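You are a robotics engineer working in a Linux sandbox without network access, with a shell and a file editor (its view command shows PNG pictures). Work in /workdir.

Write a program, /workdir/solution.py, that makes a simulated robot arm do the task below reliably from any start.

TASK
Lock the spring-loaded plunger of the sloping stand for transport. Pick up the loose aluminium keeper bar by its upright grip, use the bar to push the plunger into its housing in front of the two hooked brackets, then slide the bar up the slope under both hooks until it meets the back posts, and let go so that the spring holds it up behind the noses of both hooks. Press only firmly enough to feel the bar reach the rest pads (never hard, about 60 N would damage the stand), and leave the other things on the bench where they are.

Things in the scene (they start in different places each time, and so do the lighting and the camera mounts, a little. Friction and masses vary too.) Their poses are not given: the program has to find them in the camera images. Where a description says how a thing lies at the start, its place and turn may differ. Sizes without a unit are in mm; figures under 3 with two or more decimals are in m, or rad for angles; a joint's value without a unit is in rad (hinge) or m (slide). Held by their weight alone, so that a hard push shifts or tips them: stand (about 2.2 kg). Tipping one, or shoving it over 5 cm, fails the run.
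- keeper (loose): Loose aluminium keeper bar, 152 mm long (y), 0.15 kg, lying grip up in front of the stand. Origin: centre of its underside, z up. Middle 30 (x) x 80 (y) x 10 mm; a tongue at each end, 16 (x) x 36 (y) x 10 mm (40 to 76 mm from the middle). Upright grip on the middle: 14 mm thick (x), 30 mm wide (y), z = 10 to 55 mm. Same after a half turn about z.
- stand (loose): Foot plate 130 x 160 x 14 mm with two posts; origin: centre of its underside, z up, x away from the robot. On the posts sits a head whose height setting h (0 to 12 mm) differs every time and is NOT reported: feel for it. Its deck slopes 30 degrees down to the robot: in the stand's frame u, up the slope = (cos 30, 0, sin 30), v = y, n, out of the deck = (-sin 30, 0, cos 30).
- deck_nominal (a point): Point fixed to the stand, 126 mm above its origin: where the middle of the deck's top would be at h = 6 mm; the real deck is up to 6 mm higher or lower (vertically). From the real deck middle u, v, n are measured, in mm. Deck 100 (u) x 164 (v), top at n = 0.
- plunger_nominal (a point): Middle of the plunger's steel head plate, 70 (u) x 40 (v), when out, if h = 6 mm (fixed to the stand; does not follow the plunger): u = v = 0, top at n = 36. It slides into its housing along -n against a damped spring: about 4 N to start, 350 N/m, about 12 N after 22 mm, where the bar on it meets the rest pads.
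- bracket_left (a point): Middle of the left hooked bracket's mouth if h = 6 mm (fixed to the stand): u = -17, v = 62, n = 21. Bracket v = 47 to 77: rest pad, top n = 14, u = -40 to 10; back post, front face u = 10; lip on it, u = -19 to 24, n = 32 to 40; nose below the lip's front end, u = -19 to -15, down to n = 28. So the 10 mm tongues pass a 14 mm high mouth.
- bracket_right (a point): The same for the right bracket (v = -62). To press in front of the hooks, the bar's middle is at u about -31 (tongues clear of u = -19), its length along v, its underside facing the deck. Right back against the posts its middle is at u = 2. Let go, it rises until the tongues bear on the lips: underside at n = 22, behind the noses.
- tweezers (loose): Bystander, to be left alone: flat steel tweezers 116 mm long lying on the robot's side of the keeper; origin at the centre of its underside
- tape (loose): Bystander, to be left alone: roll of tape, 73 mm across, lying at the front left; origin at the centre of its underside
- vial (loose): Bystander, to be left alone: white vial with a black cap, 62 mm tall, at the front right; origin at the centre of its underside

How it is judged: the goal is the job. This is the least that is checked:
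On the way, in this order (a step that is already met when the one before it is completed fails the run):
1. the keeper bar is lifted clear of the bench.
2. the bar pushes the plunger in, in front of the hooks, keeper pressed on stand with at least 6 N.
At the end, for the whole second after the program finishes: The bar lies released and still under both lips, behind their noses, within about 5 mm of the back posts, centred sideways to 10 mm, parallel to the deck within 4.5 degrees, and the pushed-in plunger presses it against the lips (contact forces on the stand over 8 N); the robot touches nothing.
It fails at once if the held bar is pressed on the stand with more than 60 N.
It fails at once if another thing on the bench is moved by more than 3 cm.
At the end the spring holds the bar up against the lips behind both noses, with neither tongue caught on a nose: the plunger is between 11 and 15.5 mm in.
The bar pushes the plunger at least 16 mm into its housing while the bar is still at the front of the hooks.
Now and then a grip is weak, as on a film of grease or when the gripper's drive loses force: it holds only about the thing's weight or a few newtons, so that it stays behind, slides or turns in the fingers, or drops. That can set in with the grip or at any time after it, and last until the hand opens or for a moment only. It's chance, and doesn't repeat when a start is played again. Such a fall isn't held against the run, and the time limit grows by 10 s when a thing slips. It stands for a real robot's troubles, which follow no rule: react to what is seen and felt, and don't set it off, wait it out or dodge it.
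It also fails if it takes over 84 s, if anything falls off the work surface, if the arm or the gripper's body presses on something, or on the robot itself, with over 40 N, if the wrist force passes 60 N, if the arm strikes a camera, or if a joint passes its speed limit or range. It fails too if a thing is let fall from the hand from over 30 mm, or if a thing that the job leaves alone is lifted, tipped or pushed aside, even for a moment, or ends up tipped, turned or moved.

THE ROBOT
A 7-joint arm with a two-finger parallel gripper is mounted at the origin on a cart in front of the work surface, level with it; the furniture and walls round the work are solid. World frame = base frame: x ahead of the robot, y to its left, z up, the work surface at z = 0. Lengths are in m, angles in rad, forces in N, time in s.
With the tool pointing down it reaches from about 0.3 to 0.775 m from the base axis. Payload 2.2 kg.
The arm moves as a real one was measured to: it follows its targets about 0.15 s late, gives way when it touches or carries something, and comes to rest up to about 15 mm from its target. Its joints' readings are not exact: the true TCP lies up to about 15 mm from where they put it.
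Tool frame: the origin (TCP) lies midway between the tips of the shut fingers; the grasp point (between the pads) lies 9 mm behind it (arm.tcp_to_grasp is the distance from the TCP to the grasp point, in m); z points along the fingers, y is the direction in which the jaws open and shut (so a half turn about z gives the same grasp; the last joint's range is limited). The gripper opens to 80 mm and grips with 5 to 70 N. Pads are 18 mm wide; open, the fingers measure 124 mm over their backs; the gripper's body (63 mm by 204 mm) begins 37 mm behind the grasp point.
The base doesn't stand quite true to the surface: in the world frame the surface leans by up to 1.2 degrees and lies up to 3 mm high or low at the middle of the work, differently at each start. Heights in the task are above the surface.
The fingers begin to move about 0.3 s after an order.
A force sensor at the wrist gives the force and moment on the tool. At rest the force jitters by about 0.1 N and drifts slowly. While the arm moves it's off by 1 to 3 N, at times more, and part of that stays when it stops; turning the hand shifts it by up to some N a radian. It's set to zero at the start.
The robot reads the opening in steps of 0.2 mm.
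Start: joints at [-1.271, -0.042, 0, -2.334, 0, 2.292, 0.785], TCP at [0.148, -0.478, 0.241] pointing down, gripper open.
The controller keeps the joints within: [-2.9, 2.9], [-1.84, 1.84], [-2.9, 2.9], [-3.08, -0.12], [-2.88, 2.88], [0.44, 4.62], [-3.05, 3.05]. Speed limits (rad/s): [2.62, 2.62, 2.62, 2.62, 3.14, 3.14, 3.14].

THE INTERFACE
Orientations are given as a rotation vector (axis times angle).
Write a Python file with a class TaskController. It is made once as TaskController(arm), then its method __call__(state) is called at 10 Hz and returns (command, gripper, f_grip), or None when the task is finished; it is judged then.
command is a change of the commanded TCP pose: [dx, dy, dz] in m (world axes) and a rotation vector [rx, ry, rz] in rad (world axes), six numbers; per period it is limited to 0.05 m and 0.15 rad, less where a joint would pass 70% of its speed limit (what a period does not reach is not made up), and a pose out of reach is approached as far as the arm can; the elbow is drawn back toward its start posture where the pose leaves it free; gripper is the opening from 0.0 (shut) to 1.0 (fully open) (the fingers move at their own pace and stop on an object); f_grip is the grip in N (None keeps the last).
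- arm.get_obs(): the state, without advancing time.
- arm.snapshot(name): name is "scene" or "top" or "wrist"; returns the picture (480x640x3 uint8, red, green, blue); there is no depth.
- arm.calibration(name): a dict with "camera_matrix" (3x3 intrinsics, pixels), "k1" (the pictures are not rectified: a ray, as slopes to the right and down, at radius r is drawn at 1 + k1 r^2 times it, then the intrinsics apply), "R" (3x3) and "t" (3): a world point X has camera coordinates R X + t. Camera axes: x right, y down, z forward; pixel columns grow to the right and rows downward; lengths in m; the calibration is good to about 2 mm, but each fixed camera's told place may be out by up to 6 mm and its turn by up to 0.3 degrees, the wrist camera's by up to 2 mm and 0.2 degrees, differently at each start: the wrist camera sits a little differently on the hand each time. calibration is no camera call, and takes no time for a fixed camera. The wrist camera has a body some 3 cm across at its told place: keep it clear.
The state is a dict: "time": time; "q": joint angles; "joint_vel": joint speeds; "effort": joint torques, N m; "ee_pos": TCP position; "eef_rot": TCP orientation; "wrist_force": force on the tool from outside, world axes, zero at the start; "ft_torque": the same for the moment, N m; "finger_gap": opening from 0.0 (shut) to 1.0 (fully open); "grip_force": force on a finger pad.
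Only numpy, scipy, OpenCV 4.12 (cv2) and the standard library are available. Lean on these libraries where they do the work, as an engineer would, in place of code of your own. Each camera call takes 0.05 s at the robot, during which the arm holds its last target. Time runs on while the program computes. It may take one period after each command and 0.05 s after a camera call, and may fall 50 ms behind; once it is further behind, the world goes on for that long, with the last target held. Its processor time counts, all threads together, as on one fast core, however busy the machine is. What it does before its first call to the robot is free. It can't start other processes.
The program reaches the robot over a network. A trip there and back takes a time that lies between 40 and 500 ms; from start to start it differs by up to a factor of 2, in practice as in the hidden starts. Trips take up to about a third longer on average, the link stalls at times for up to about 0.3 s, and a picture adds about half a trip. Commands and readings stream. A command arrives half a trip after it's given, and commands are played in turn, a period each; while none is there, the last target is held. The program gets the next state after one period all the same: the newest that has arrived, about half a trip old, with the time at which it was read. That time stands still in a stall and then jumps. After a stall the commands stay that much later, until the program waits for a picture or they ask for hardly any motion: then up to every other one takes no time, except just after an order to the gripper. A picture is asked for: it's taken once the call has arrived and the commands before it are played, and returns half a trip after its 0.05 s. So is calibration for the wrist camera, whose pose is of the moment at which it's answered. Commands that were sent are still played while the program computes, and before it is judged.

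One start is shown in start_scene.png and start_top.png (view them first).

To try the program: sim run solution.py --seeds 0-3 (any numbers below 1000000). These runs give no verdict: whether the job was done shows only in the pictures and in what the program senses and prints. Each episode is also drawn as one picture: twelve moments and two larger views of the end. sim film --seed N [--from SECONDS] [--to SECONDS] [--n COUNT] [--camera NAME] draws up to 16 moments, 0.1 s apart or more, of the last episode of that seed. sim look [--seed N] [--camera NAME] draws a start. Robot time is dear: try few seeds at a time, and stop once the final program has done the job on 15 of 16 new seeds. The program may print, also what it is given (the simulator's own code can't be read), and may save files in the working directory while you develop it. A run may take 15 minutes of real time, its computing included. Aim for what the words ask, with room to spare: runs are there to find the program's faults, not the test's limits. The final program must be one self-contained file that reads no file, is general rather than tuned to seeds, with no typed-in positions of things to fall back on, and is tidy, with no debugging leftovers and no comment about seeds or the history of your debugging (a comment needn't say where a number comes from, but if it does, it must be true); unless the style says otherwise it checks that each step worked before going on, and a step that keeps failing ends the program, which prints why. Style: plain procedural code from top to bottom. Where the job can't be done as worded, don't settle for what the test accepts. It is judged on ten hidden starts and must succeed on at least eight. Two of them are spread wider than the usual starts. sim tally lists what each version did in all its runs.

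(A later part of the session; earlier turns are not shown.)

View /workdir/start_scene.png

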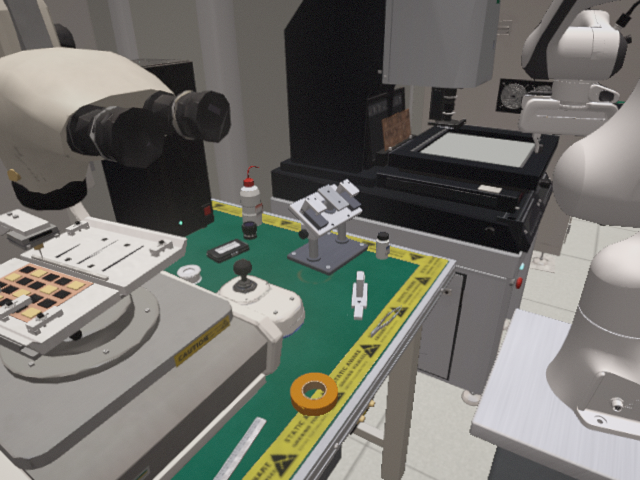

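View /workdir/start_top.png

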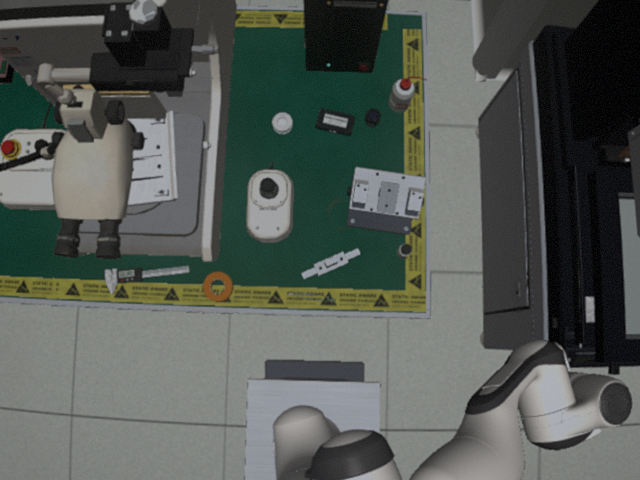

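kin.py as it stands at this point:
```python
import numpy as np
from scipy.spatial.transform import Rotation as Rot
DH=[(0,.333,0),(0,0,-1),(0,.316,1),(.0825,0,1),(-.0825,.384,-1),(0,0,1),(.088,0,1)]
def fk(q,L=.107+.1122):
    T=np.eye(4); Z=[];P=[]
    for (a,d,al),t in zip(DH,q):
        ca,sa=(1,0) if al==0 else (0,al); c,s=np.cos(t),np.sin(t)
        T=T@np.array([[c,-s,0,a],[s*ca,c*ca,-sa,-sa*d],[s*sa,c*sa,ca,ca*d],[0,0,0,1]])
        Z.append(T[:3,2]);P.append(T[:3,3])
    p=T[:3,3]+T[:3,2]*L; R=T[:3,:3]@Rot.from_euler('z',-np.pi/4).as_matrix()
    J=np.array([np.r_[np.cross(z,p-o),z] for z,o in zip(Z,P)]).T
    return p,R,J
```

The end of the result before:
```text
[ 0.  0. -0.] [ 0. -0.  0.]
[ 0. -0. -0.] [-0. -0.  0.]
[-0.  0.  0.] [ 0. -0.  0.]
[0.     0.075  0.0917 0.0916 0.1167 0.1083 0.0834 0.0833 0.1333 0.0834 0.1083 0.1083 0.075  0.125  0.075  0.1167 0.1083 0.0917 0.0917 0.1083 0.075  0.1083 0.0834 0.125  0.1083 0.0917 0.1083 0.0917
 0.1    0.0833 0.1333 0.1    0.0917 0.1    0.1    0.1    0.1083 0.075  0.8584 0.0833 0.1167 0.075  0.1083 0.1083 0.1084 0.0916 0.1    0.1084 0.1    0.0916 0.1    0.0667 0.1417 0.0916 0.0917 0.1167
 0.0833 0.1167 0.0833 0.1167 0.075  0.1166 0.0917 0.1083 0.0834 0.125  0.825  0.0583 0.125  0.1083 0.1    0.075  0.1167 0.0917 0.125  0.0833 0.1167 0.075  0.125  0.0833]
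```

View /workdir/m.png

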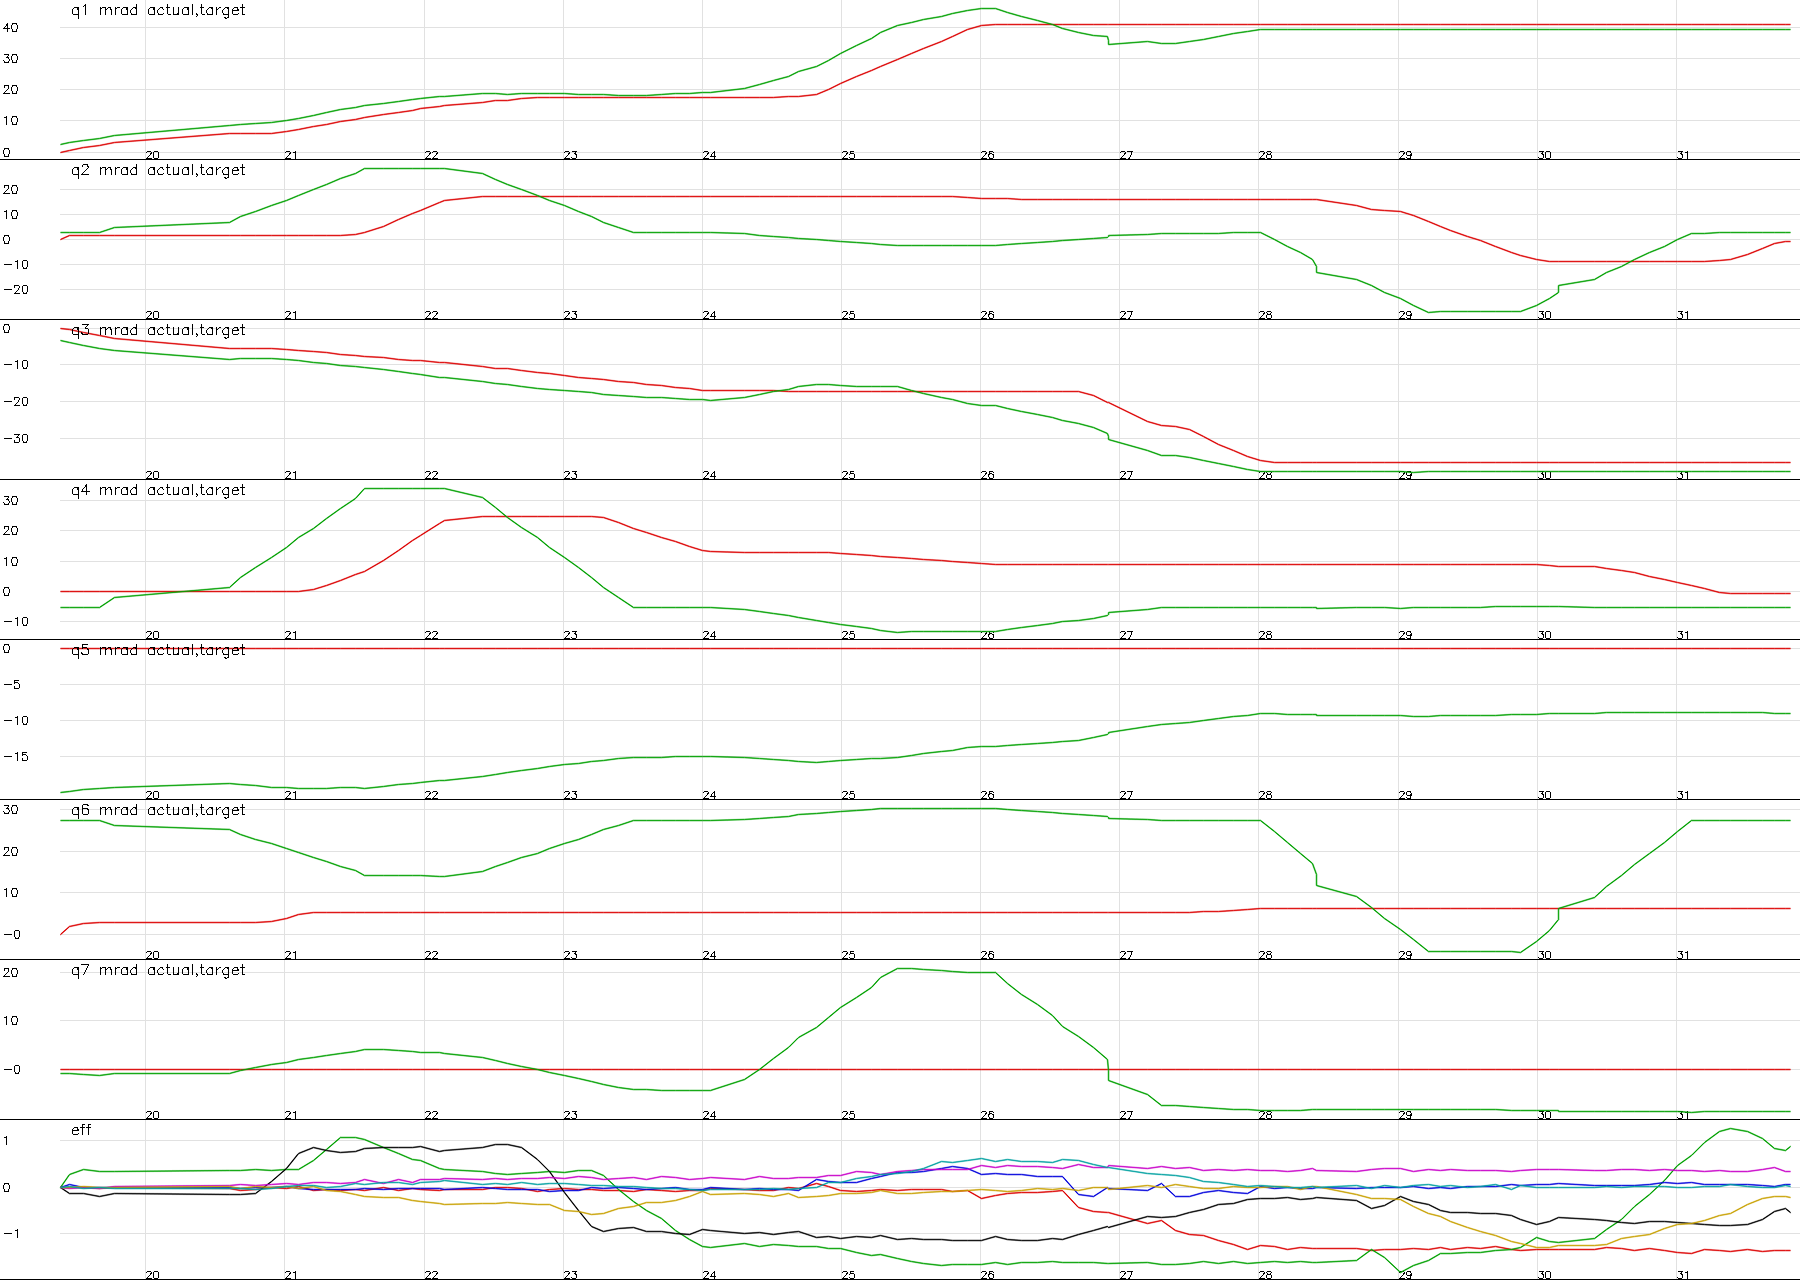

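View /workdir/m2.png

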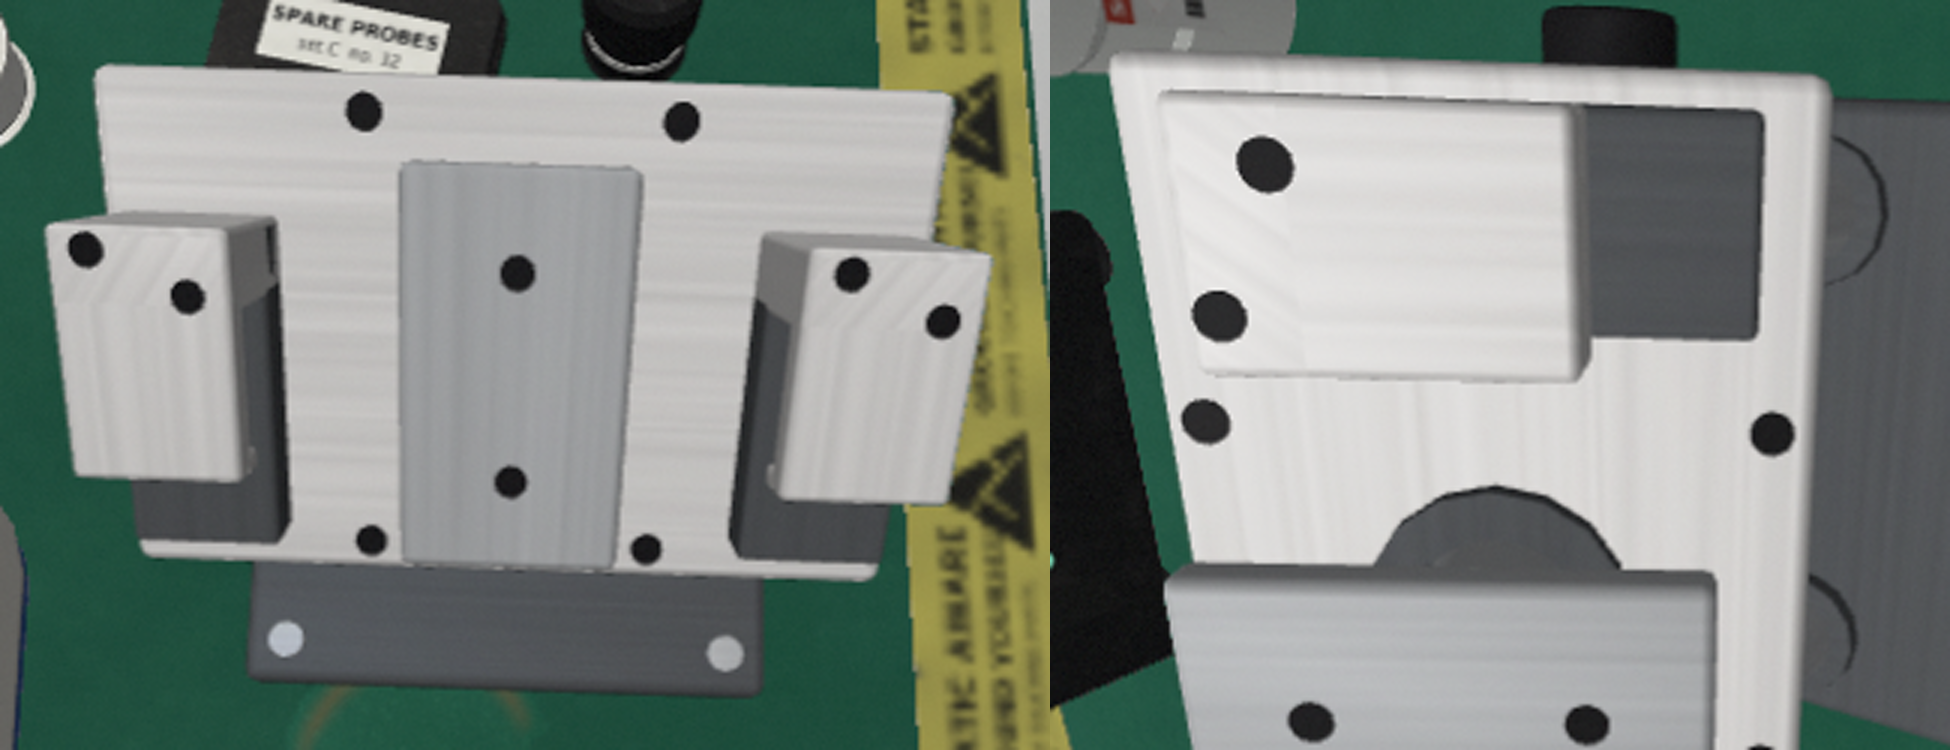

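```bash
cd /workdir; cat > a3.py <<'E'
import pickle,numpy as np,cv2
from kin import *
from scipy.optimize import least_squares
np.set_printoptions(precision=3,suppress=True,linewidth=200)
log,pics=pickle.load(open('d/p1.pkl','rb'))
def dot(im,p):
    g=im.astype(float).mean(2); x,y=map(int,p); r=13
    w=g[y-r:y+r+1,x-r:x+r+1]; lo=w[r,r]; m=(w<lo+70).astype(np.uint8); n,l=cv2.connectedComponents(m); m=(l==l[r,r]).astype(np.uint8)
    d=cv2.dilate(m,np.ones((3,3))); ring=cv2.dilate(d,np.ones((3,3)))-d; hi=np.median(w[ring>0])
    a=np.clip((hi-w)/(hi-lo),0,1)*d; M=cv2.moments(a); return np.array([x-r+M['m10']/M['m00'],y-r+M['m01']/M['m00']])
# order: deck(+u,+v),(+u,-v),(-u,+v),(-u,-v), plunger +u,-u, lipL outer, inner, lipR inner, outer
obs={1:[(271,87),(377,90),(273,230),(365,233),(322,141),(320,210),(178,132),(212,149),(434,141),(464,157)],
 2:[None,(179,182),(312,275),(318,189),(207,251),(272,254),(207,358),(216,339),(195,152),(209,118)],
 3:[None,(132,210),(316,324),(320,214),(167,311),(259,311),(178,448),(190,422),(136,175),(151,125)]}
X0=np.array([(43,30,0),(43,-30,0),(-43,30,0),(-43,-30,0),(18,0,36),(-18,0,36),(20,70,40),(13,54,40),(20,-54,40),(13,-70,40.)])
O={k:[(i,dot(pics[k][0],p)) for i,p in enumerate(v) if p and not (k==2 and i==7)] for k,v in obs.items()}
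def proj(X,x,c): return cv2.projectPoints(np.array(X,float),x[:3],x[3:6],c['camera_matrix'],np.array([c['k1'],0,0,0]))[0][:,0]
x0=[]
for k in O:
    c=pics[k][1]; _,r,t=cv2.solvePnP(X0[[i for i,_ in O[k]]],np.array([p for _,p in O[k]]),c['camera_matrix'],np.array([c['k1'],0,0,0]),flags=cv2.SOLVEPNP_SQPNP); x0+=[*r.ravel(),*t.ravel()]
def model(a):
    return np.array([(a[0],a[1],0),(a[0],-a[1],0),(-a[0],a[1],0),(-a[0],-a[1],0),(a[2],0,36),(a[3],0,36),(a[4],62+a[6],40),(a[5],62-a[6],40),(a[4],-62+a[6],40),(a[5],-62-a[6],40.)])+[0,0,.3]
def res(x):
    X=model(x[18:]); return np.concatenate([(proj(X[[i for i,_ in O[k]]],x[6*j:6*j+6],pics[k][1])-[p for _,p in O[k]]).ravel() for j,k in enumerate(O)])
r=least_squares(res,np.r_[x0,43,30,18,-18,20,13,8]); print(r.x[18:],r.fun.std(),abs(r.fun).max())
out=[]
for j,k in enumerate(O):
    c=pics[k][1]; x=r.x[6*j:6*j+6]; Rw=c['R'].T@Rot.from_rotvec(x[:3]).as_matrix(); pw=c['R'].T@(x[3:]/1e3-c['t'])
    print(pw*1e3,Rot.from_matrix(Rw).as_euler('ZYX',degrees=True))
    im=cv2.resize(pics[k][0][...,::-1],None,fx=3,fy=3,interpolation=cv2.INTER_CUBIC)
    for (u0,u1,v0,v1,n) in [(-50,50,-82,82,0),(-35,35,-20,20,36),(-19,24,47,77,40),(-19,24,-77,-47,40),(-40,10,-77,-47,14),(-40,10,47,77,14)]:
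        P=proj([(u0,v0,n),(u1,v0,n),(u1,v1,n),(u0,v1,n)],x,c); cv2.polylines(im,[np.int32(P*3+1.5)],True,(0,0,255))
    out.append(im)
cv2.imwrite('m.png',np.hstack([out[0][150:1050,450:1500],out[2][200:1100,240:1100]]))
# stiffness
t=np.array([l[0]['time'] for l in log]); tc=t
k=np.where(t>20.7)[0]
A=[];b=[]
for lag in range(2,9):
  A=[];b=[]
  for i in k[8:]:
    st=log[i][0]; _,p,rv=log[i-lag]; _,_,J=fk(st['q']); e=np.r_[p-st['ee_pos'],(Rot.from_rotvec(rv)*Rot.from_rotvec(st['eef_rot']).inv()).as_rotvec()]
    dq=np.linalg.pinv(J)@e; q=st['q']-log[k[0]][0]['q']
    G=np.zeros((7,4)); G[1,0]=q[1];G[1,1]=q[3];G[3,2]=q[1];G[3,3]=q[3]
    A.append(np.c_[J[:3].T@e[:3],J[3:].T@e[3:],np.diag(dq),np.eye(7),G][[1,3,4,5,6]]); b.append(st['effort'][[1,3,4,5,6]])
  A=np.vstack(A);b=np.concatenate(b); x=np.linalg.lstsq(A,b)[0]; print(lag,x[:9],(A@x-b).std())
E
python3 a3.py
```

View /workdir/m.png

```text
[ 43.024  30.011  18.007 -17.957  20.053  13.058   8.006] 0.04225565285963538 0.13847807564309278
[656.127 -92.075 141.328] [ -2.44  -30.662   0.79 ]
[655.764 -91.154 141.285] [ -2.457 -30.988   0.72 ]
[655.897 -90.707 141.328] [ -1.973 -31.013   0.547]
2 [125.609  19.517   0.     49.669  -0.     37.224  18.343  15.806   7.071] 0.17589967685402913
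3 [164.777  17.365  -0.     51.578   0.     37.254  19.142  17.529   8.385] 0.1498714212718155
4 [224.121  15.327  -0.     53.115  -0.     36.646  19.916  18.818   9.693] 0.12360925612508628
5 [318.535  13.994   0.     53.692  -0.     34.134  20.621  18.922  10.574] 0.10321403901313532
6 [454.8    14.123   0.     53.353  -0.     27.948  21.101  17.034  10.415] 0.10787230839306339
7 [488.003  14.321  -0.     59.809   0.     23.522  20.978  16.139  10.038] 0.16241478972951917
8 [127.715  10.873  -0.     84.501   0.     37.763  20.136  23.373  11.958] 0.22806165406394724
```

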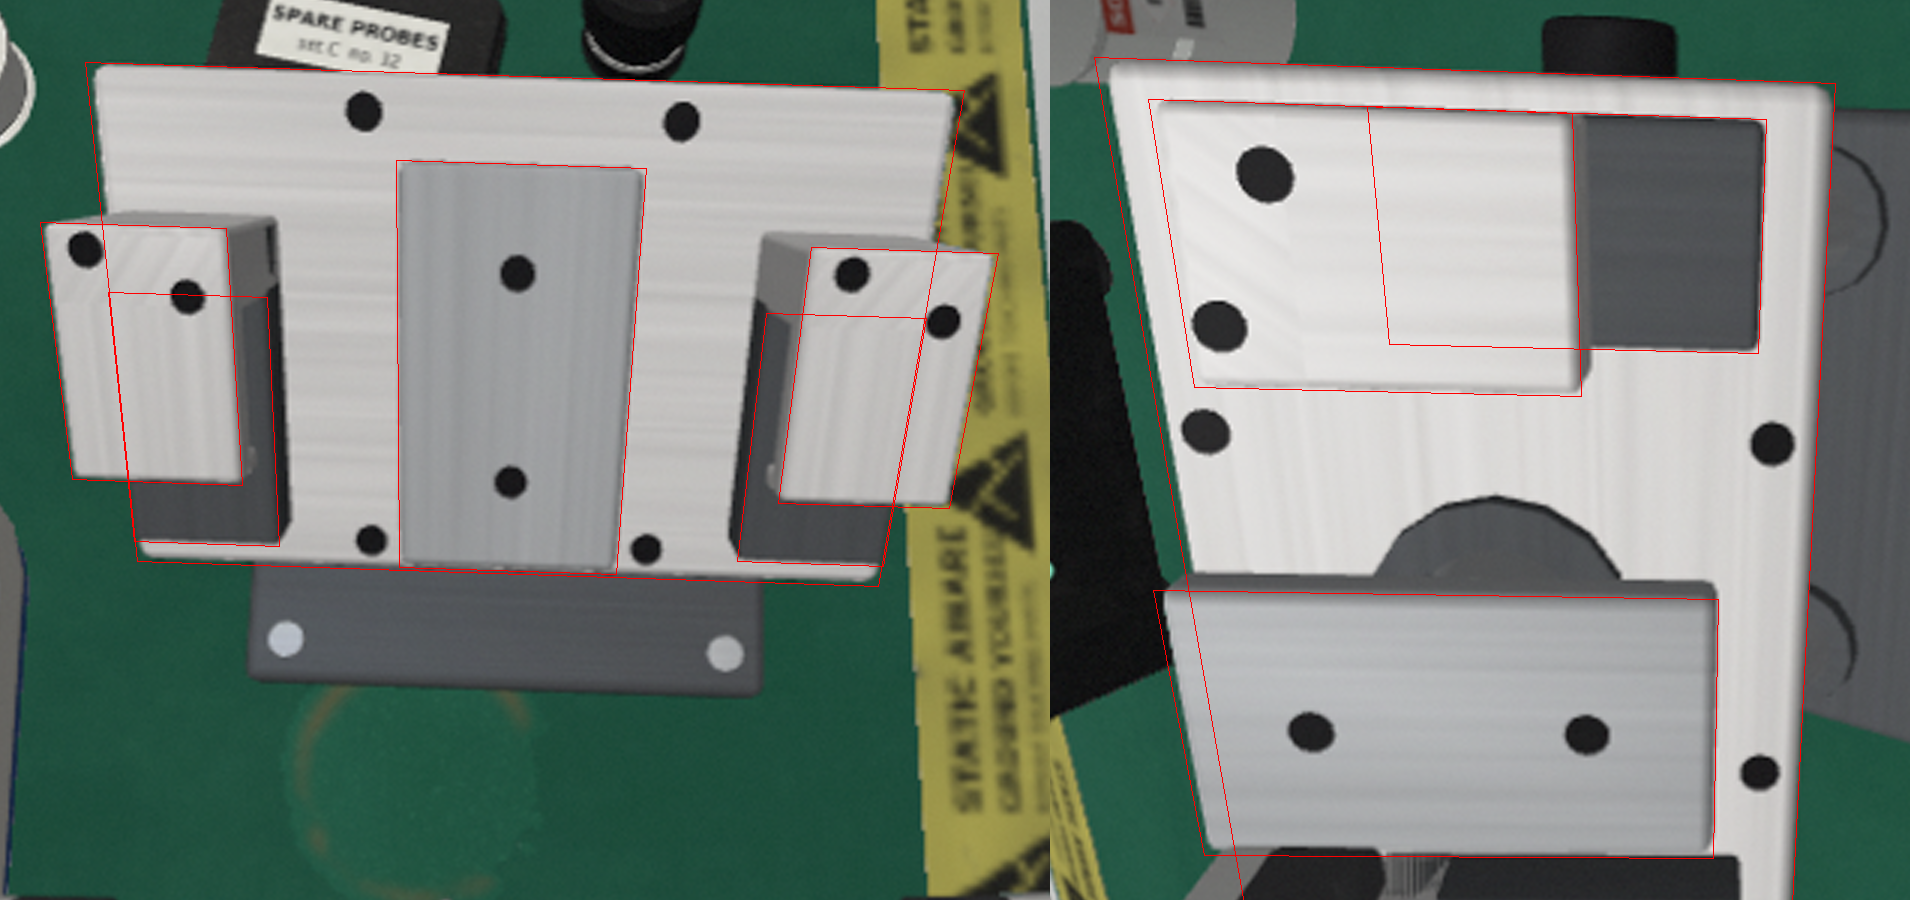

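```bash
cd /workdir; cat > a4.py <<'E'
import pickle,numpy as np,cv2
from kin import *
np.set_printoptions(precision=2,suppress=True,linewidth=200)
log,pics=pickle.load(open('d/p1.pkl','rb'))
q=pics[3][2]['q']; p,R,J=fk(q)
Kq=np.diag([40,30,50,25,35,25,10.]); Kx=np.diag([400]*3+[15]*3)
C=J@np.linalg.inv(Kq+J.T@Kx@J)@J.T
S=Rot.from_euler('y',-30,degrees=True).as_matrix(); B=np.kron(np.eye(2),S)
Cs=B.T@C@B
print('mm,deg per 10N / 1Nm'); print(Cs*np.r_[[1e3]*3,[57.3]*3][:,None]*np.r_[[10]*3,[1]*3])
print('J in stand frame'); print(B.T@J)
for st,_,_ in log[::12]: print(st['time'],st['wrist_force'],st['ft_torque'],st['joint_vel'])
E
python3 a4.py
```

```bash
cd /workdir; for s in 6 7 8 9 10 11 12 13 14 15 16 17; do sim look --seed $s --camera top; done >/dev/null; python3 -c "
import cv2,numpy as np
ims=[cv2.imread(f'pics/look_{i}.png') for i in range(9,21)]
c=[cv2.resize(i[110:330,220:460],None,fx=2,fy=2,interpolation=cv2.INTER_CUBIC) for i in ims]
cv2.imwrite('m.png',np.vstack([np.hstack(c[i:i+4]) for i in (0,4,8)]))
"
```

View /workdir/m.png

```text
mm,deg per 10N / 1Nm
[[18.76  0.66  4.05 -0.04 -2.95  0.2 ]
 [ 0.66 20.43 -1.06  2.    0.28  1.03]
 [ 4.05 -1.06 13.23 -0.41 -1.39  0.04]
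 [-0.02  1.15 -0.24  0.46  0.36  0.01]
 [-1.69  0.16 -0.79  0.36  0.69 -0.03]
 [ 0.11  0.59  0.03  0.01 -0.03  2.52]]
J in stand frame
[[ 0.08 -0.42  0.09  0.6  -0.04  0.18 -0.  ]
 [ 0.59  0.04  0.61 -0.06 -0.06 -0.13 -0.  ]
 [-0.04 -0.44 -0.04  0.16  0.    0.08 -0.  ]
 [ 0.5   0.22  0.68 -0.1   0.02 -0.58 -0.02]
 [ 0.    0.97 -0.06 -0.99 -0.02 -0.81  0.01]
 [ 0.87 -0.13  0.74  0.02 -1.    0.   -1.  ]]
0.0 [0. 0. 0.] [-0. -0. -0.] [-0. -0. -0.  0.  0.  0.  0.]
1.0833 [-0.8   0.95  0.47] [-0.03  0.02 -0.01] [ 0.23 -0.26  0.15 -0.26 -0.    0.   -0.12]
2.2667 [-1.13  0.6   0.41] [0.04 0.06 0.  ] [ 0.38 -0.    0.13  0.05  0.02 -0.   -0.08]
3.475 [-1.36 -0.4  -0.14] [-0.    0.1   0.01] [ 0.1   0.   -0.11  0.   -0.02 -0.   -0.  ]
5.4167 [-1.72  0.02 -0.95] [0.   0.2  0.01] [ 0.1   0.12 -0.07 -0.   -0.    0.4  -0.  ]
6.6167 [-1.19 -0.19 -0.48] [0.   0.74 0.02] [ 0.07  0.09  0.    0.    0.38  0.25 -0.33]
8.5083 [-1.02  0.2  -0.46] [0.   0.77 0.03] [ 0.02 -0.   -0.03  0.    0.06  0.    0.03]
9.7333 [-0.11 -0.01 -0.17] [ 0.04  0.72 -0.  ] [ 0.05 -0.   -0.04 -0.   -0.   -0.    0.89]
11.6667 [0.04 0.01 0.26] [0.   0.69 0.01] [-0. -0.  0.  0. -0. -0.  0.]
12.875 [ 0.09 -0.04  0.06] [0.   0.68 0.  ] [-0.08  0.06  0.09  0.04  0.    0.03  0.  ]
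14.7833 [ 0.61 -0.06  0.6 ] [-0.01  0.69  0.  ] [-0.02 -0.21 -0.   -0.1  -0.07  0.    0.08]
15.975 [ 0.22  0.5  -0.27] [-0.05  0.66  0.01] [-0.01 -0.1  -0.08  0.    0.09 -0.38 -0.96]
17.1833 [-1.59  0.15 -0.12] [-0.14  0.22  0.01] [-0.   -0.04 -0.   -0.   -0.37 -0.21 -0.63]
18.375 [-0.76 -0.38  1.56] [-0.03  0.06  0.02] [ 0.01  0.17 -0.01 -0.07 -0.01  0.22 -0.  ]
19.55 [-1.1  -0.83  0.02] [-0.03  0.03  0.01] [ 0.01  0.   -0.01 -0.   -0.    0.01  0.  ]
21.5083 [-1.48 -0.52 -0.33] [-0.02  0.05  0.01] [ 0.01  0.01 -0.    0.02  0.   -0.   -0.  ]
22.7 [-1.3  -0.69 -0.2 ] [-0.03  0.06  0.02] [ 0. -0. -0.  0.  0. -0. -0.]
23.9083 [-0.99 -0.99 -0.06] [-0.03  0.05  0.01] [ 0.    0.   -0.   -0.01  0.    0.   -0.  ]
25.1083 [-1.2  -0.86 -0.37] [-0.04  0.04  0.01] [ 0.02  0.   -0.   -0.   -0.   -0.   -0.  ]
26.2917 [-1.14 -0.94  0.04] [-0.03  0.03  0.02] [ 0.  0. -0.  0.  0.  0. -0.]
27.5 [-1.05 -0.35  0.22] [-0.02  0.03  0.01] [ 0.   -0.   -0.02 -0.    0.    0.    0.  ]
28.7 [-1.08 -0.59  0.25] [-0.02  0.04  0.01] [ 0.   -0.02  0.   -0.    0.    0.    0.  ]
29.8833 [-1.24 -0.69 -0.25] [-0.02  0.08  0.01] [ 0.   -0.02  0.    0.   -0.   -0.   -0.  ]
31.1083 [-1.26 -1.   -0.06] [-0.02  0.06  0.01] [-0.   -0.   -0.   -0.01 -0.   -0.   -0.  ]
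```

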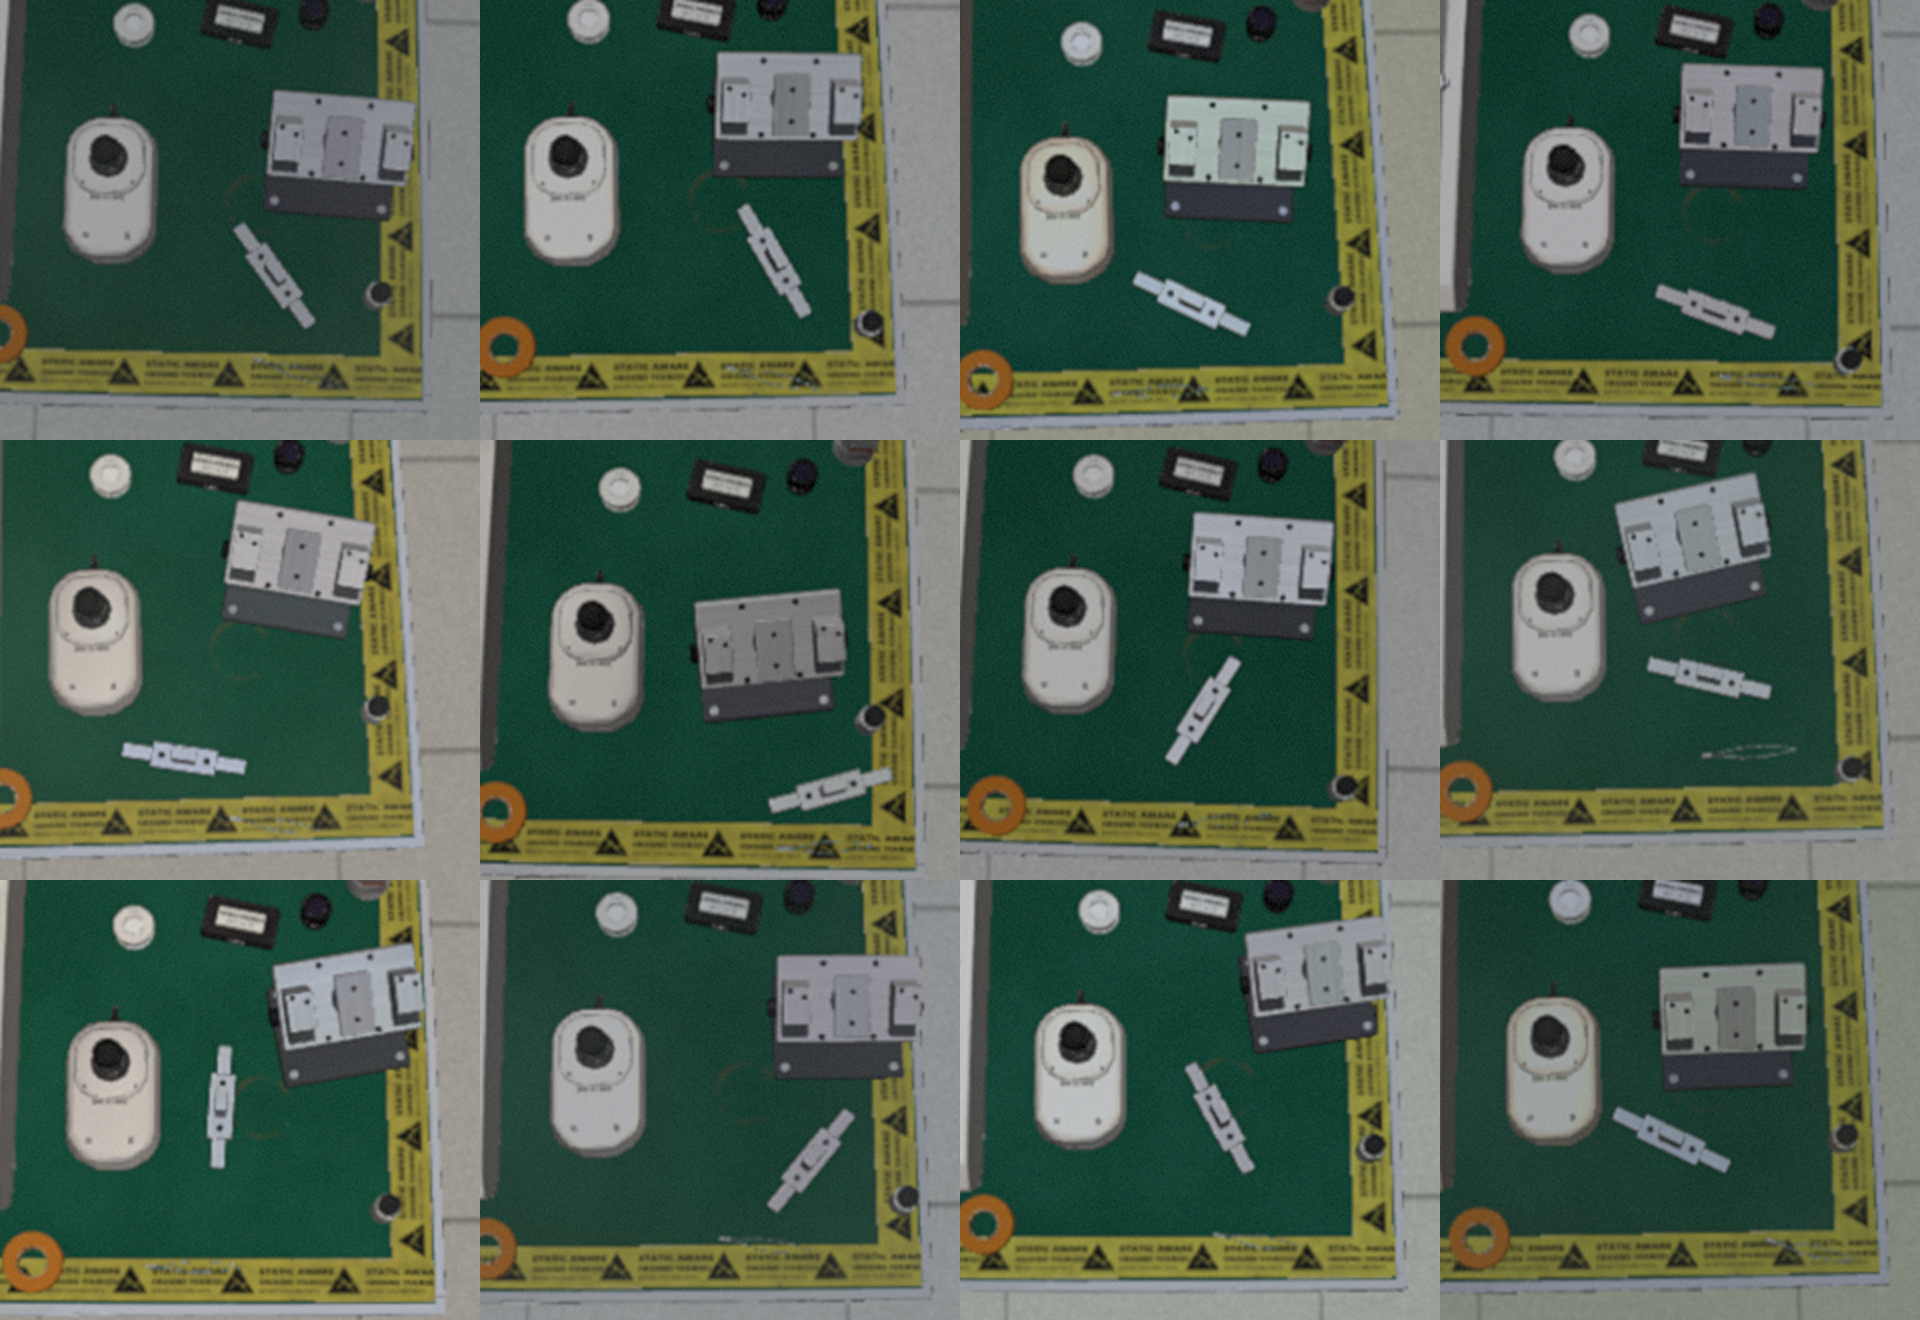

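```bash
cd /workdir; cat > part_a.py <<'E'
"""Lock the stand's plunger for transport with the keeper bar.

The job is written top to bottom in lock_plunger(), at the end of the file.  Whatever moves the robot is a
generator that yields one command per control period.  Poses are 4x4 matrices, in metres and radians.
"""
from itertools import product
from types import SimpleNamespace

import cv2
import numpy as np
from scipy.optimize import least_squares
from scipy.spatial.transform import Rotation

MM = 1e-3
DEG = np.pi / 180


class StepFailed(Exception):
    """A step did not work; the message says why."""


# ---------------------------------------------------------------- geometry

def pose(xyz=(0, 0, 0), rotvec=(0, 0, 0)):
    T = np.eye(4)
    T[:3, :3] = Rotation.from_rotvec(rotvec).as_matrix()
    T[:3, 3] = xyz
    return T


def inv(T):
    return np.linalg.inv(T)


def apply(T, points):
    return np.asarray(points) @ T[:3, :3].T + T[:3, 3]


def difference(A, B):
    """Shift and turn, in world axes, that take pose B to pose A."""
    return np.r_[A[:3, 3] - B[:3, 3], Rotation.from_matrix(A[:3, :3] @ B[:3, :3].T).as_rotvec()]


def displaced(T, step):
    """Pose T shifted and turned, in world axes, by the six numbers of step."""
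    moved = pose(T[:3, 3] + step[:3], step[3:])
    moved[:3, :3] = moved[:3, :3] @ T[:3, :3]
    return moved


def heading(T):
    return np.arctan2(T[1, 0], T[0, 0])


def box(x, y, z):
    """The eight corners of a box whose extents are given in mm."""
    return np.array(list(product(x, y, z)), float) * MM


# The keeper in its own frame.  The screws' places, here and below, were measured in wrist pictures.
KEEPER_BOXES = [box((-15, 15), (-40, 40), (0, 10)), box((-8, 8), (-76, 76), (0, 10)),
                box((-7, 7), (-15, 15), (0, 55))]
KEEPER_SCREWS = np.array([(0, 28, 10.3), (0, -28, 10.3)]) * MM
EDGE_ROUNDING = 1.0 * MM

# The stand's head in the deck frame (u, v, n).
DECK_IN_STAND = pose((0, 0, 126 * MM), (0, -30 * DEG, 0))
DECK_BOX = box((-50, 50), (-82, 82), (-10, 0))
PAD_BOXES = [box((-40, 10), v, (0, 14)) for v in ((47, 77), (-77, -47))]
LIP_BOXES = [box((-19, 24), v, (32, 40)) for v in ((47, 77), (-77, -47))]
PLUNGER_BOX = box((-35, 35), (-20, 20), (30, 36))
FIXED_SCREWS = np.array([(43, 30, 0.3), (43, -30, 0.3), (-43, 30, 0.3), (-43, -30, 0.3),
                         (20, 70, 40.3), (13, 54, 40.3), (20, -54, 40.3), (13, -70, 40.3)]) * MM
PLUNGER_SCREWS = np.array([(18, 0, 36.3), (-18, 0, 36.3)]) * MM

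# Rough looks for template matching: (box, grey level), drawn in this order.
MAT_GREY = 30
KEEPER_LOOK = [(b, 170) for b in KEEPER_BOXES]
STAND_LOOK = [(box((-65, 65), (-80, 80), (0, 14)), 55)] + [
    (apply(DECK_IN_STAND, b), grey) for b, grey in
    [(DECK_BOX, 160), *[(b, 55) for b in PAD_BOXES], (PLUNGER_BOX, 130), *[(b, 160) for b in LIP_BOXES]]]


# ---------------------------------------------------------------- vision

def make_view(picture, calibration):
    """An undistorted picture with its camera.  Its weakest colour channel shows metal bright, the bench dark."""
    K = np.asarray(calibration["camera_matrix"], float)
    picture = cv2.undistort(picture, K, np.array([calibration["k1"], 0, 0, 0]))
    to_camera = np.eye(4)
    to_camera[:3, :3], to_camera[:3, 3] = calibration["R"], calibration["t"]
    return SimpleNamespace(K=K, to_camera=to_camera, white=picture.min(axis=2).astype(np.float32),
                           bright=picture.max(axis=2).astype(np.float32))


def project(view, points):
    rays = apply(view.to_camera, points) @ view.K.T
    return rays[..., :2] / rays[..., 2:]


def hit_plane(view, pixels, frame, height):
    """Where the rays of the pixels meet the plane z = height of a frame, in that frame."""
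    camera = inv(view.to_camera @ frame)
    pixels = np.atleast_2d(pixels)
    rays = np.c_[pixels, np.ones(len(pixels))] @ np.linalg.inv(view.K).T @ camera[:3, :3].T
    return camera[:3, 3] + rays * (height - camera[2, 3]) / rays[:, 2:]


def match_look(view, look, centre, radius, yaws):
    """The best upright pose of a thing within radius of centre, by template matching, and its score."""
    cell = 2.5 * MM
    half = int(np.abs(np.vstack([b for b, _ in look])[:, :2]).max() / cell) + 16
    size = int(radius / cell) + half
    height = np.mean([b[:, 2].mean() for b, _ in look])
    # The picture is warped to a map of the level plane through the thing's middle.
    grid = pose(np.add(centre, (-size * cell, -size * cell, height)))
    homography = view.K @ (view.to_camera @ grid)[:3, [0, 1, 3]] @ np.diag([cell, cell, 1])
    plan = cv2.warpPerspective(view.white, homography, (2 * size + 1,) * 2, borderValue=MAT_GREY,
                               flags=cv2.INTER_LINEAR | cv2.WARP_INVERSE_MAP)
    best_score, best_pose = -1, None
    for yaw in yaws:
        T = pose(centre, (0, 0, yaw))
        template = np.full((2 * half + 1,) * 2, MAT_GREY, np.uint8)
        for corners, grey in look:
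            cells = hit_plane(view, project(view, apply(T, corners)), grid, 0)[:, :2] / cell - (size - half)
            cv2.fillConvexPoly(template, cv2.convexHull(np.int32(cells * 16)), grey, cv2.LINE_AA, shift=4)
        mask = cv2.dilate(np.uint8(template > MAT_GREY), np.ones((9, 9)))
        scores = cv2.matchTemplate(plan, np.float32(template), cv2.TM_CCOEFF_NORMED, mask=np.float32(mask))
        scores[~(np.abs(scores) <= 1)] = 0
        _, score, _, peak = cv2.minMaxLoc(scores)
        if score > best_score:
            T[:2, 3] += (np.array(peak) - (size - half)) * cell
            best_score, best_pose = score, T
    return best_pose, best_score


def find_roughly(view, look, centre, radius, yaws, name):
    T, _ = match_look(view, look, centre, radius, yaws)
    T, score = match_look(view, look, T[:3, 3], 25 * MM, heading(T) + np.arange(-6, 7, 2) * DEG)
    print('   score', name, round(score, 2))  # DEV
    if score < 0.6:
        raise StepFailed(f"the {name} is not to be seen")
    return T


def find_screws(view):
    """Centres of the round black spots on light metal, to a fraction of a pixel."""
    ground = cv2.morphologyEx(view.bright, cv2.MORPH_CLOSE, np.ones((31, 31)))
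    dark = np.uint8((view.bright < 0.55 * ground) & (ground > 55))
    centres = []
    for contour in cv2.findContours(dark, cv2.RETR_LIST, cv2.CHAIN_APPROX_NONE)[0]:
        if not 14 <= len(contour) <= 110:
            continue
        centre, axes, angle = cv2.fitEllipse(contour)
        if min(axes) < 0.55 * max(axes) or cv2.contourArea(contour) < 0.93 * np.pi / 4 * np.prod(axes):
            continue
        reach = int(max(axes) / 2) + 5
        corner = np.round(centre).astype(int) - reach
        patch = cv2.getRectSubPix(view.bright, (2 * reach + 1,) * 2, tuple(map(float, corner + reach)))
        spot = np.zeros(patch.shape, np.uint8)
        cv2.drawContours(spot, [contour - corner], 0, 1, cv2.FILLED)
        core, spot = cv2.erode(spot, np.ones((3, 3))), cv2.dilate(spot, np.ones((3, 3)))
        ring = cv2.dilate(spot, np.ones((3, 3))) > spot
        if not core.any():
            continue
        black, metal = np.median(patch[core > 0]), np.median(patch[ring])
        if black < 0.45 * metal and np.percentile(patch[ring], 10) > 0.7 * metal:
            m = cv2.moments(np.clip((metal - patch) / (metal - black), 0, 1) * spot)
            centres.append(corner + np.array([m["m10"], m["m01"]]) / m["m00"])
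    return np.reshape(centres, (-1, 2))


def nearest(pixels, spots):
    """For each pixel the nearest spot and the distance to it."""
    if len(spots) == 0:
        return pixels, np.full(len(pixels), np.inf)
    distances = np.linalg.norm(pixels[:, None] - spots[None], axis=2)
    return spots[distances.argmin(axis=1)], distances.min(axis=1)


def fit_pose(guess, misfit, spread):
    """The pose that makes misfit(pose), in pixels, small; spread is the doubt about guess, in its own axes."""
    spread = np.asarray(spread)

    def changed(x):
        return guess @ pose(x[:3] * spread[:3], x[3:] * spread[3:])

    fit = least_squares(lambda x: np.r_[misfit(changed(x)), 0.3 * x], np.zeros(6), loss="soft_l1", f_scale=0.5,
                        ftol=1e-5, max_nfev=25)
    return changed(fit.x)


def find_deck(view, guess):
    """The deck's pose from the screws on the stand's head, given a guess good to a few centimetres."""
    screws, spots = np.vstack([FIXED_SCREWS, PLUNGER_SCREWS]), find_screws(view)
    starts = []
    for anchor, spot in product(screws[4:], spots):
        for dn, turn in product((-14 * MM, 0, 14 * MM), (-3 * DEG, 0, 3 * DEG)):
            T = guess @ pose((0, 0, dn), (0, 0, turn))
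            T = T @ pose(hit_plane(view, spot, T, anchor[2])[0] - anchor)
            if np.linalg.norm(T[:3, 3] - guess[:3, 3]) < 50 * MM:
                starts.append((np.minimum(nearest(project(view, apply(T, screws)), spots)[1], 14).sum(), T))
    for _, deck in sorted(starts, key=lambda start: start[0])[:4]:
        for gate in (14, 6, 2):
            seen, distances = nearest(project(view, apply(deck, screws)), spots)
            used = distances < gate
            deck = fit_pose(deck, lambda T: (project(view, apply(T, screws[used])) - seen[used]).ravel(),
                            [20 * MM] * 3 + [4 * DEG] * 3)
        if np.sum(nearest(project(view, apply(deck, screws)), spots)[1] < 0.6) >= 6:
            print('   deck', nearest(project(view, apply(deck, screws)), spots)[1].round(2))  # DEV
            return deck
    raise StepFailed("the screws on the stand's head were not recognised")


def keeper_outline(view, keeper):
    """Points on the keeper's outline, in its frame, and the outline's outward normals in the picture."""
    cores = [b - np.sign(b - b.mean(axis=0)) * EDGE_ROUNDING for b in KEEPER_BOXES]
    pixels = [np.float32(project(view, apply(keeper, b))) for b in cores]
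    hulls = [cv2.convexHull(p, returnPoints=False).ravel() for p in pixels]
    points, normals = [], []
    for k, (corners, hull) in enumerate(zip(cores, hulls)):
        others = [pixels[j][hulls[j]] for j in range(len(cores)) if j != k]
        for a, b in zip(hull, np.roll(hull, -1)):
            along = pixels[k][b] - pixels[k][a]
            length = np.linalg.norm(along)
            for s in np.arange(3, length - 3, 4) / length:
                pixel = tuple(map(float, pixels[k][a] + s * along))
                if all(cv2.pointPolygonTest(other, pixel, True) < -6 for other in others):
                    points.append(corners[a] + s * (corners[b] - corners[a]))
                    normals.append(np.array([along[1], -along[0]]) / length)
    return np.reshape(points, (-1, 3)), np.reshape(normals, (-1, 2))


def fit_keeper(view, guess, spread, reaches=(14, 6, 3), hidden=None):
    """The keeper's pose from its outline, and the share of the outline that was found in place."""
    keeper = guess
    for reach in reaches:
        points, normals = keeper_outline(view, keeper)
        if hidden is not None:
            points, normals = points[~hidden(points)], normals[~hidden(points)]
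        if len(points) < 20:
            return guess, 0.0

        def outline(T):
            depths = apply(view.to_camera @ T, points)[:, 2:]
            return project(view, apply(T, points)) + normals * EDGE_ROUNDING * view.K[0, 0] / depths

        steps = np.arange(-reach - 1, reach + 1.1, 0.5)
        start = outline(keeper)
        lines = np.float32(start[:, None] + steps[None, :, None] * normals[:, None])
        profiles = cv2.remap(view.white, lines, None, cv2.INTER_LINEAR, borderMode=cv2.BORDER_REPLICATE)
        falls = -np.gradient(np.log(profiles + 60), axis=1)
        window = np.clip(falls[:, 2:-2].argmax(axis=1)[:, None] + np.arange(5), 0, len(steps) - 1)
        weights = np.maximum(np.take_along_axis(falls, window, axis=1), 1e-6)
        edges = start + normals * np.average(steps[window], weights=weights, axis=1)[:, None]
        clear = weights.sum(axis=1) > 0.15

        def misfit(T):
            return np.sum((outline(T) - edges) * normals, axis=1)[clear]

        keeper = fit_pose(keeper if reach > 3 else keeper, misfit, spread)
    view.dev = (edges[clear], outline(keeper), misfit(keeper))  # DEV
    return keeper, np.sum(np.abs(misfit(keeper)) < 1) / len(points)
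E
cat > t1.py <<'E'
import pickle,time,glob
from part_a import *
np.set_printoptions(precision=2,suppress=True,linewidth=200)
cv2.setNumThreads(1)
D=pickle.load(open('d/p0.pkl','rb')); cal=D['top'][1]
for i in [1,2,3,4,5,6]+list(range(9,21)):
    v=make_view(cv2.imread(f'pics/look_{i}.png')[...,::-1].copy(),cal); t=time.process_time()
    S=find_roughly(v,STAND_LOOK,(.6,0,0),.3,np.arange(-48,49,8)*DEG,'stand')
    Kp=find_roughly(v,KEEPER_LOOK,apply(S,(-.17,0,0)),.2,np.arange(0,180,7.5)*DEG,'keeper')
    print(i,S[:2,3]*1e3,round(heading(S)/DEG),Kp[:2,3]*1e3,round(heading(Kp)/DEG),(inv(S)@Kp)[:2,3]*1e3,round(time.process_time()-t,2))
log,pics=pickle.load(open('d/p1.pkl','rb'))
v=make_view(*D['top']);S=find_roughly(v,STAND_LOOK,(.6,0,0),.3,np.arange(-48,49,8)*DEG,'stand')
Kp=find_roughly(v,KEEPER_LOOK,apply(S,(-.17,0,0)),.2,np.arange(0,180,7.5)*DEG,'keeper')
for k in (1,2,3):
    t=time.process_time();v=make_view(*pics[k][:2]); d=find_deck(v,S@DECK_IN_STAND); print(d[:3,3]*1e3,Rotation.from_matrix(d[:3,:3]).as_euler('ZYX',degrees=True),time.process_time()-t)
import part_a
for r in (0.0,.5,1,1.5):
  part_a.EDGE_ROUNDING=r*MM
  for k in (0,4):
    t=time.process_time();v=make_view(*pics[k][:2]); g=find_roughly(v,KEEPER_LOOK,Kp[:3,3],.05,heading(Kp)+np.arange(-8,9,8)*DEG,'k')
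    d,sh=fit_keeper(v,g,[10*MM]*3+[1*DEG]*2+[4*DEG]); print(r,sh,d[:3,3]*1e3,Rotation.from_matrix(d[:3,:3]).as_euler('ZYX',degrees=True),time.process_time()-t,np.abs(v.dev[2]).mean())
    s,_=nearest(project(v,apply(d,KEEPER_SCREWS)),find_screws(v)); print(hit_plane(v,s,d,.0103)*1e3)
E
python3 t1.py
```

```text
   score stand 0.94
   score keeper 0.94
1 [657.5 -90. ] -2 [455.1  -99.07] 118 [-201.96  -16.13] 0.44
   score stand 0.76
   score keeper 0.95
2 [ 640.  -142.5] 2 [550.1   16.57] 88 [-84.29 162.11] 0.4
   score stand 0.92
   score keeper 0.95
3 [ 692.5 -100. ] 4 [537.91  25.64] 94 [-145.45  136.12] 0.4
   score stand 0.91
   score keeper 0.93
4 [625.  -62.5] -2 [440.1  -76.57] 70 [-184.29  -20.51] 0.4
   score stand 0.94
   score keeper 0.95
5 [635. -50.] 14 [490.05 -38.63] 43 [-137.89   46.1 ] 0.42
   score stand 0.9
   score keeper 0.94
6 [675.  -62.5] 10 [520.08   0.48] 120 [-141.63   88.92] 0.41
   score stand 0.84
   score keeper 0.92
9 [ 635.  -132.5] -4 [495.41 -63.14] 126 [-144.08   59.45] 0.41
   score stand 0.94
   score keeper 0.95
10 [685.  -97.5] 0 [512.5 -87.5] 120 [-172.5   10. ] 0.4
   score stand 0.93
   score keeper 0.94
11 [630. -60.] -2 [460.1   -9.07] 156 [-171.57   44.97] 0.4
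   score stand 0.91
   score keeper 0.94
12 [ 670. -100.] -2 [450.1  -64.07] 160 [-221.02   28.24] 0.4
   score stand 0.89
   score keeper 0.93
13 [665.  -87.5] -10 [442.58  47.02] 172 [-242.4    93.85] 0.41
   score stand 0.93
   score keeper 0.94
14 [562.5 -75. ] 6 [ 403.43 -152.77] 15 [-166.33  -60.72] 0.55
   score stand 0.9
   score keeper 0.94
15 [657.5 -90. ] -4 [500.41 -23.14] 58 [-161.37   55.74] 0.43
   score stand 0.94
   score keeper 0.93
16 [692.5 -35. ] 14 [542.55 -56.13] 167 [-150.61   15.78] 0.38
   score stand 0.82
   score keeper 0.95
17 [ 660. -145.] 12 [556.21   2.16] 86 [-70.92 165.52] 0.4
   score stand 0.78
   score keeper 0.96
18 [ 657.5 -167.5] 0 [ 490.  -132.5] 50 [-167.5   35. ] 0.41
   score stand 0.75
   score keeper 0.92
19 [ 697.5 -157.5] 8 [541.65 -43.66] 118 [-138.49  134.42] 0.47
   score stand 0.96
   score keeper 0.94
20 [645. -80.] 2 [515.1   -8.43] 154 [-127.32   76.06] 0.4
   score stand 0.94
   score keeper 0.94
   deck [0.01 0.04 0.04 0.02 0.04 0.02 0.05 0.02 0.04 0.08]
[656.13 -92.07 141.35] [ -2.44 -30.61   0.79] 0.0678134289999992
   deck [28.86  0.03  0.03  0.03  0.04  0.05  0.04  0.01  0.11  0.02]
[655.73 -91.18 141.33] [ -2.46 -30.93   0.69] 0.05606420800000045
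   deck [20.91  0.07  0.07  0.12 29.16  0.09  0.09  0.05  0.2   0.1 ]
[655.88 -90.74 141.35] [ -1.97 -30.96   0.51] 0.057636941000000164
   score k 0.9
0.0 1.0 [ 457.37 -104.92    6.73] [117.11   0.93  -0.33] 0.0641232890000012 0.07400201255709796
[[ -0.28 -27.94  10.3 ]
 [ -0.28 -27.94  10.3 ]]
   score k 0.9
0.0 0.96875 [ 458.68 -102.4     7.41] [117.24   0.61  -1.26] 0.0680692520000008 0.15751992890290087
[[ -0.07 -28.34  10.3 ]
 [ -0.07 -28.34  10.3 ]]
   score k 0.9
0.5 1.0 [ 457.52 -104.94    8.06] [117.07   0.98  -0.88] 0.06433389499999898 0.06342278268504635
[[ -0.31 -28.09  10.3 ]
 [ -0.31 -28.09  10.3 ]]
   score k 0.9
0.5 0.968503937007874 [ 458.7  -102.34    7.87] [117.24   0.36  -1.35] 0.06943998699999909 0.15515265160762612
[[ -0.06 -28.43  10.3 ]
 [ -0.06 -28.43  10.3 ]]
   score k 0.9
1 1.0 [ 457.56 -104.98    8.17] [117.07   1.55  -0.69] 0.0649025020000007 0.05192644254997354
[[ -0.36 -28.04  10.3 ]
 [ -0.36 -28.04  10.3 ]]
   score k 0.9
1 0.968 [ 458.78 -102.33    8.24] [117.22   0.54  -1.21] 0.07066042699999997 0.138934635057675
[[ -0.05 -28.4   10.3 ]
 [ -0.05 -28.4   10.3 ]]
   score k 0.9
1.5 1.0 [ 457.57 -105.02    8.41] [117.07   1.73  -0.56] 0.06291677799999995 0.058421715730155144
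[[ -0.37 -28.04  10.3 ]
 [ -0.37 -28.04  10.3 ]]
   score k 0.9
1.5 0.967741935483871 [ 458.83 -102.27    8.78] [117.24   0.35  -1.24] 0.06809624699999972 0.14820133196438517
[[ -0.04 -28.47  10.3 ]
 [ -0.04 -28.47  10.3 ]]
```

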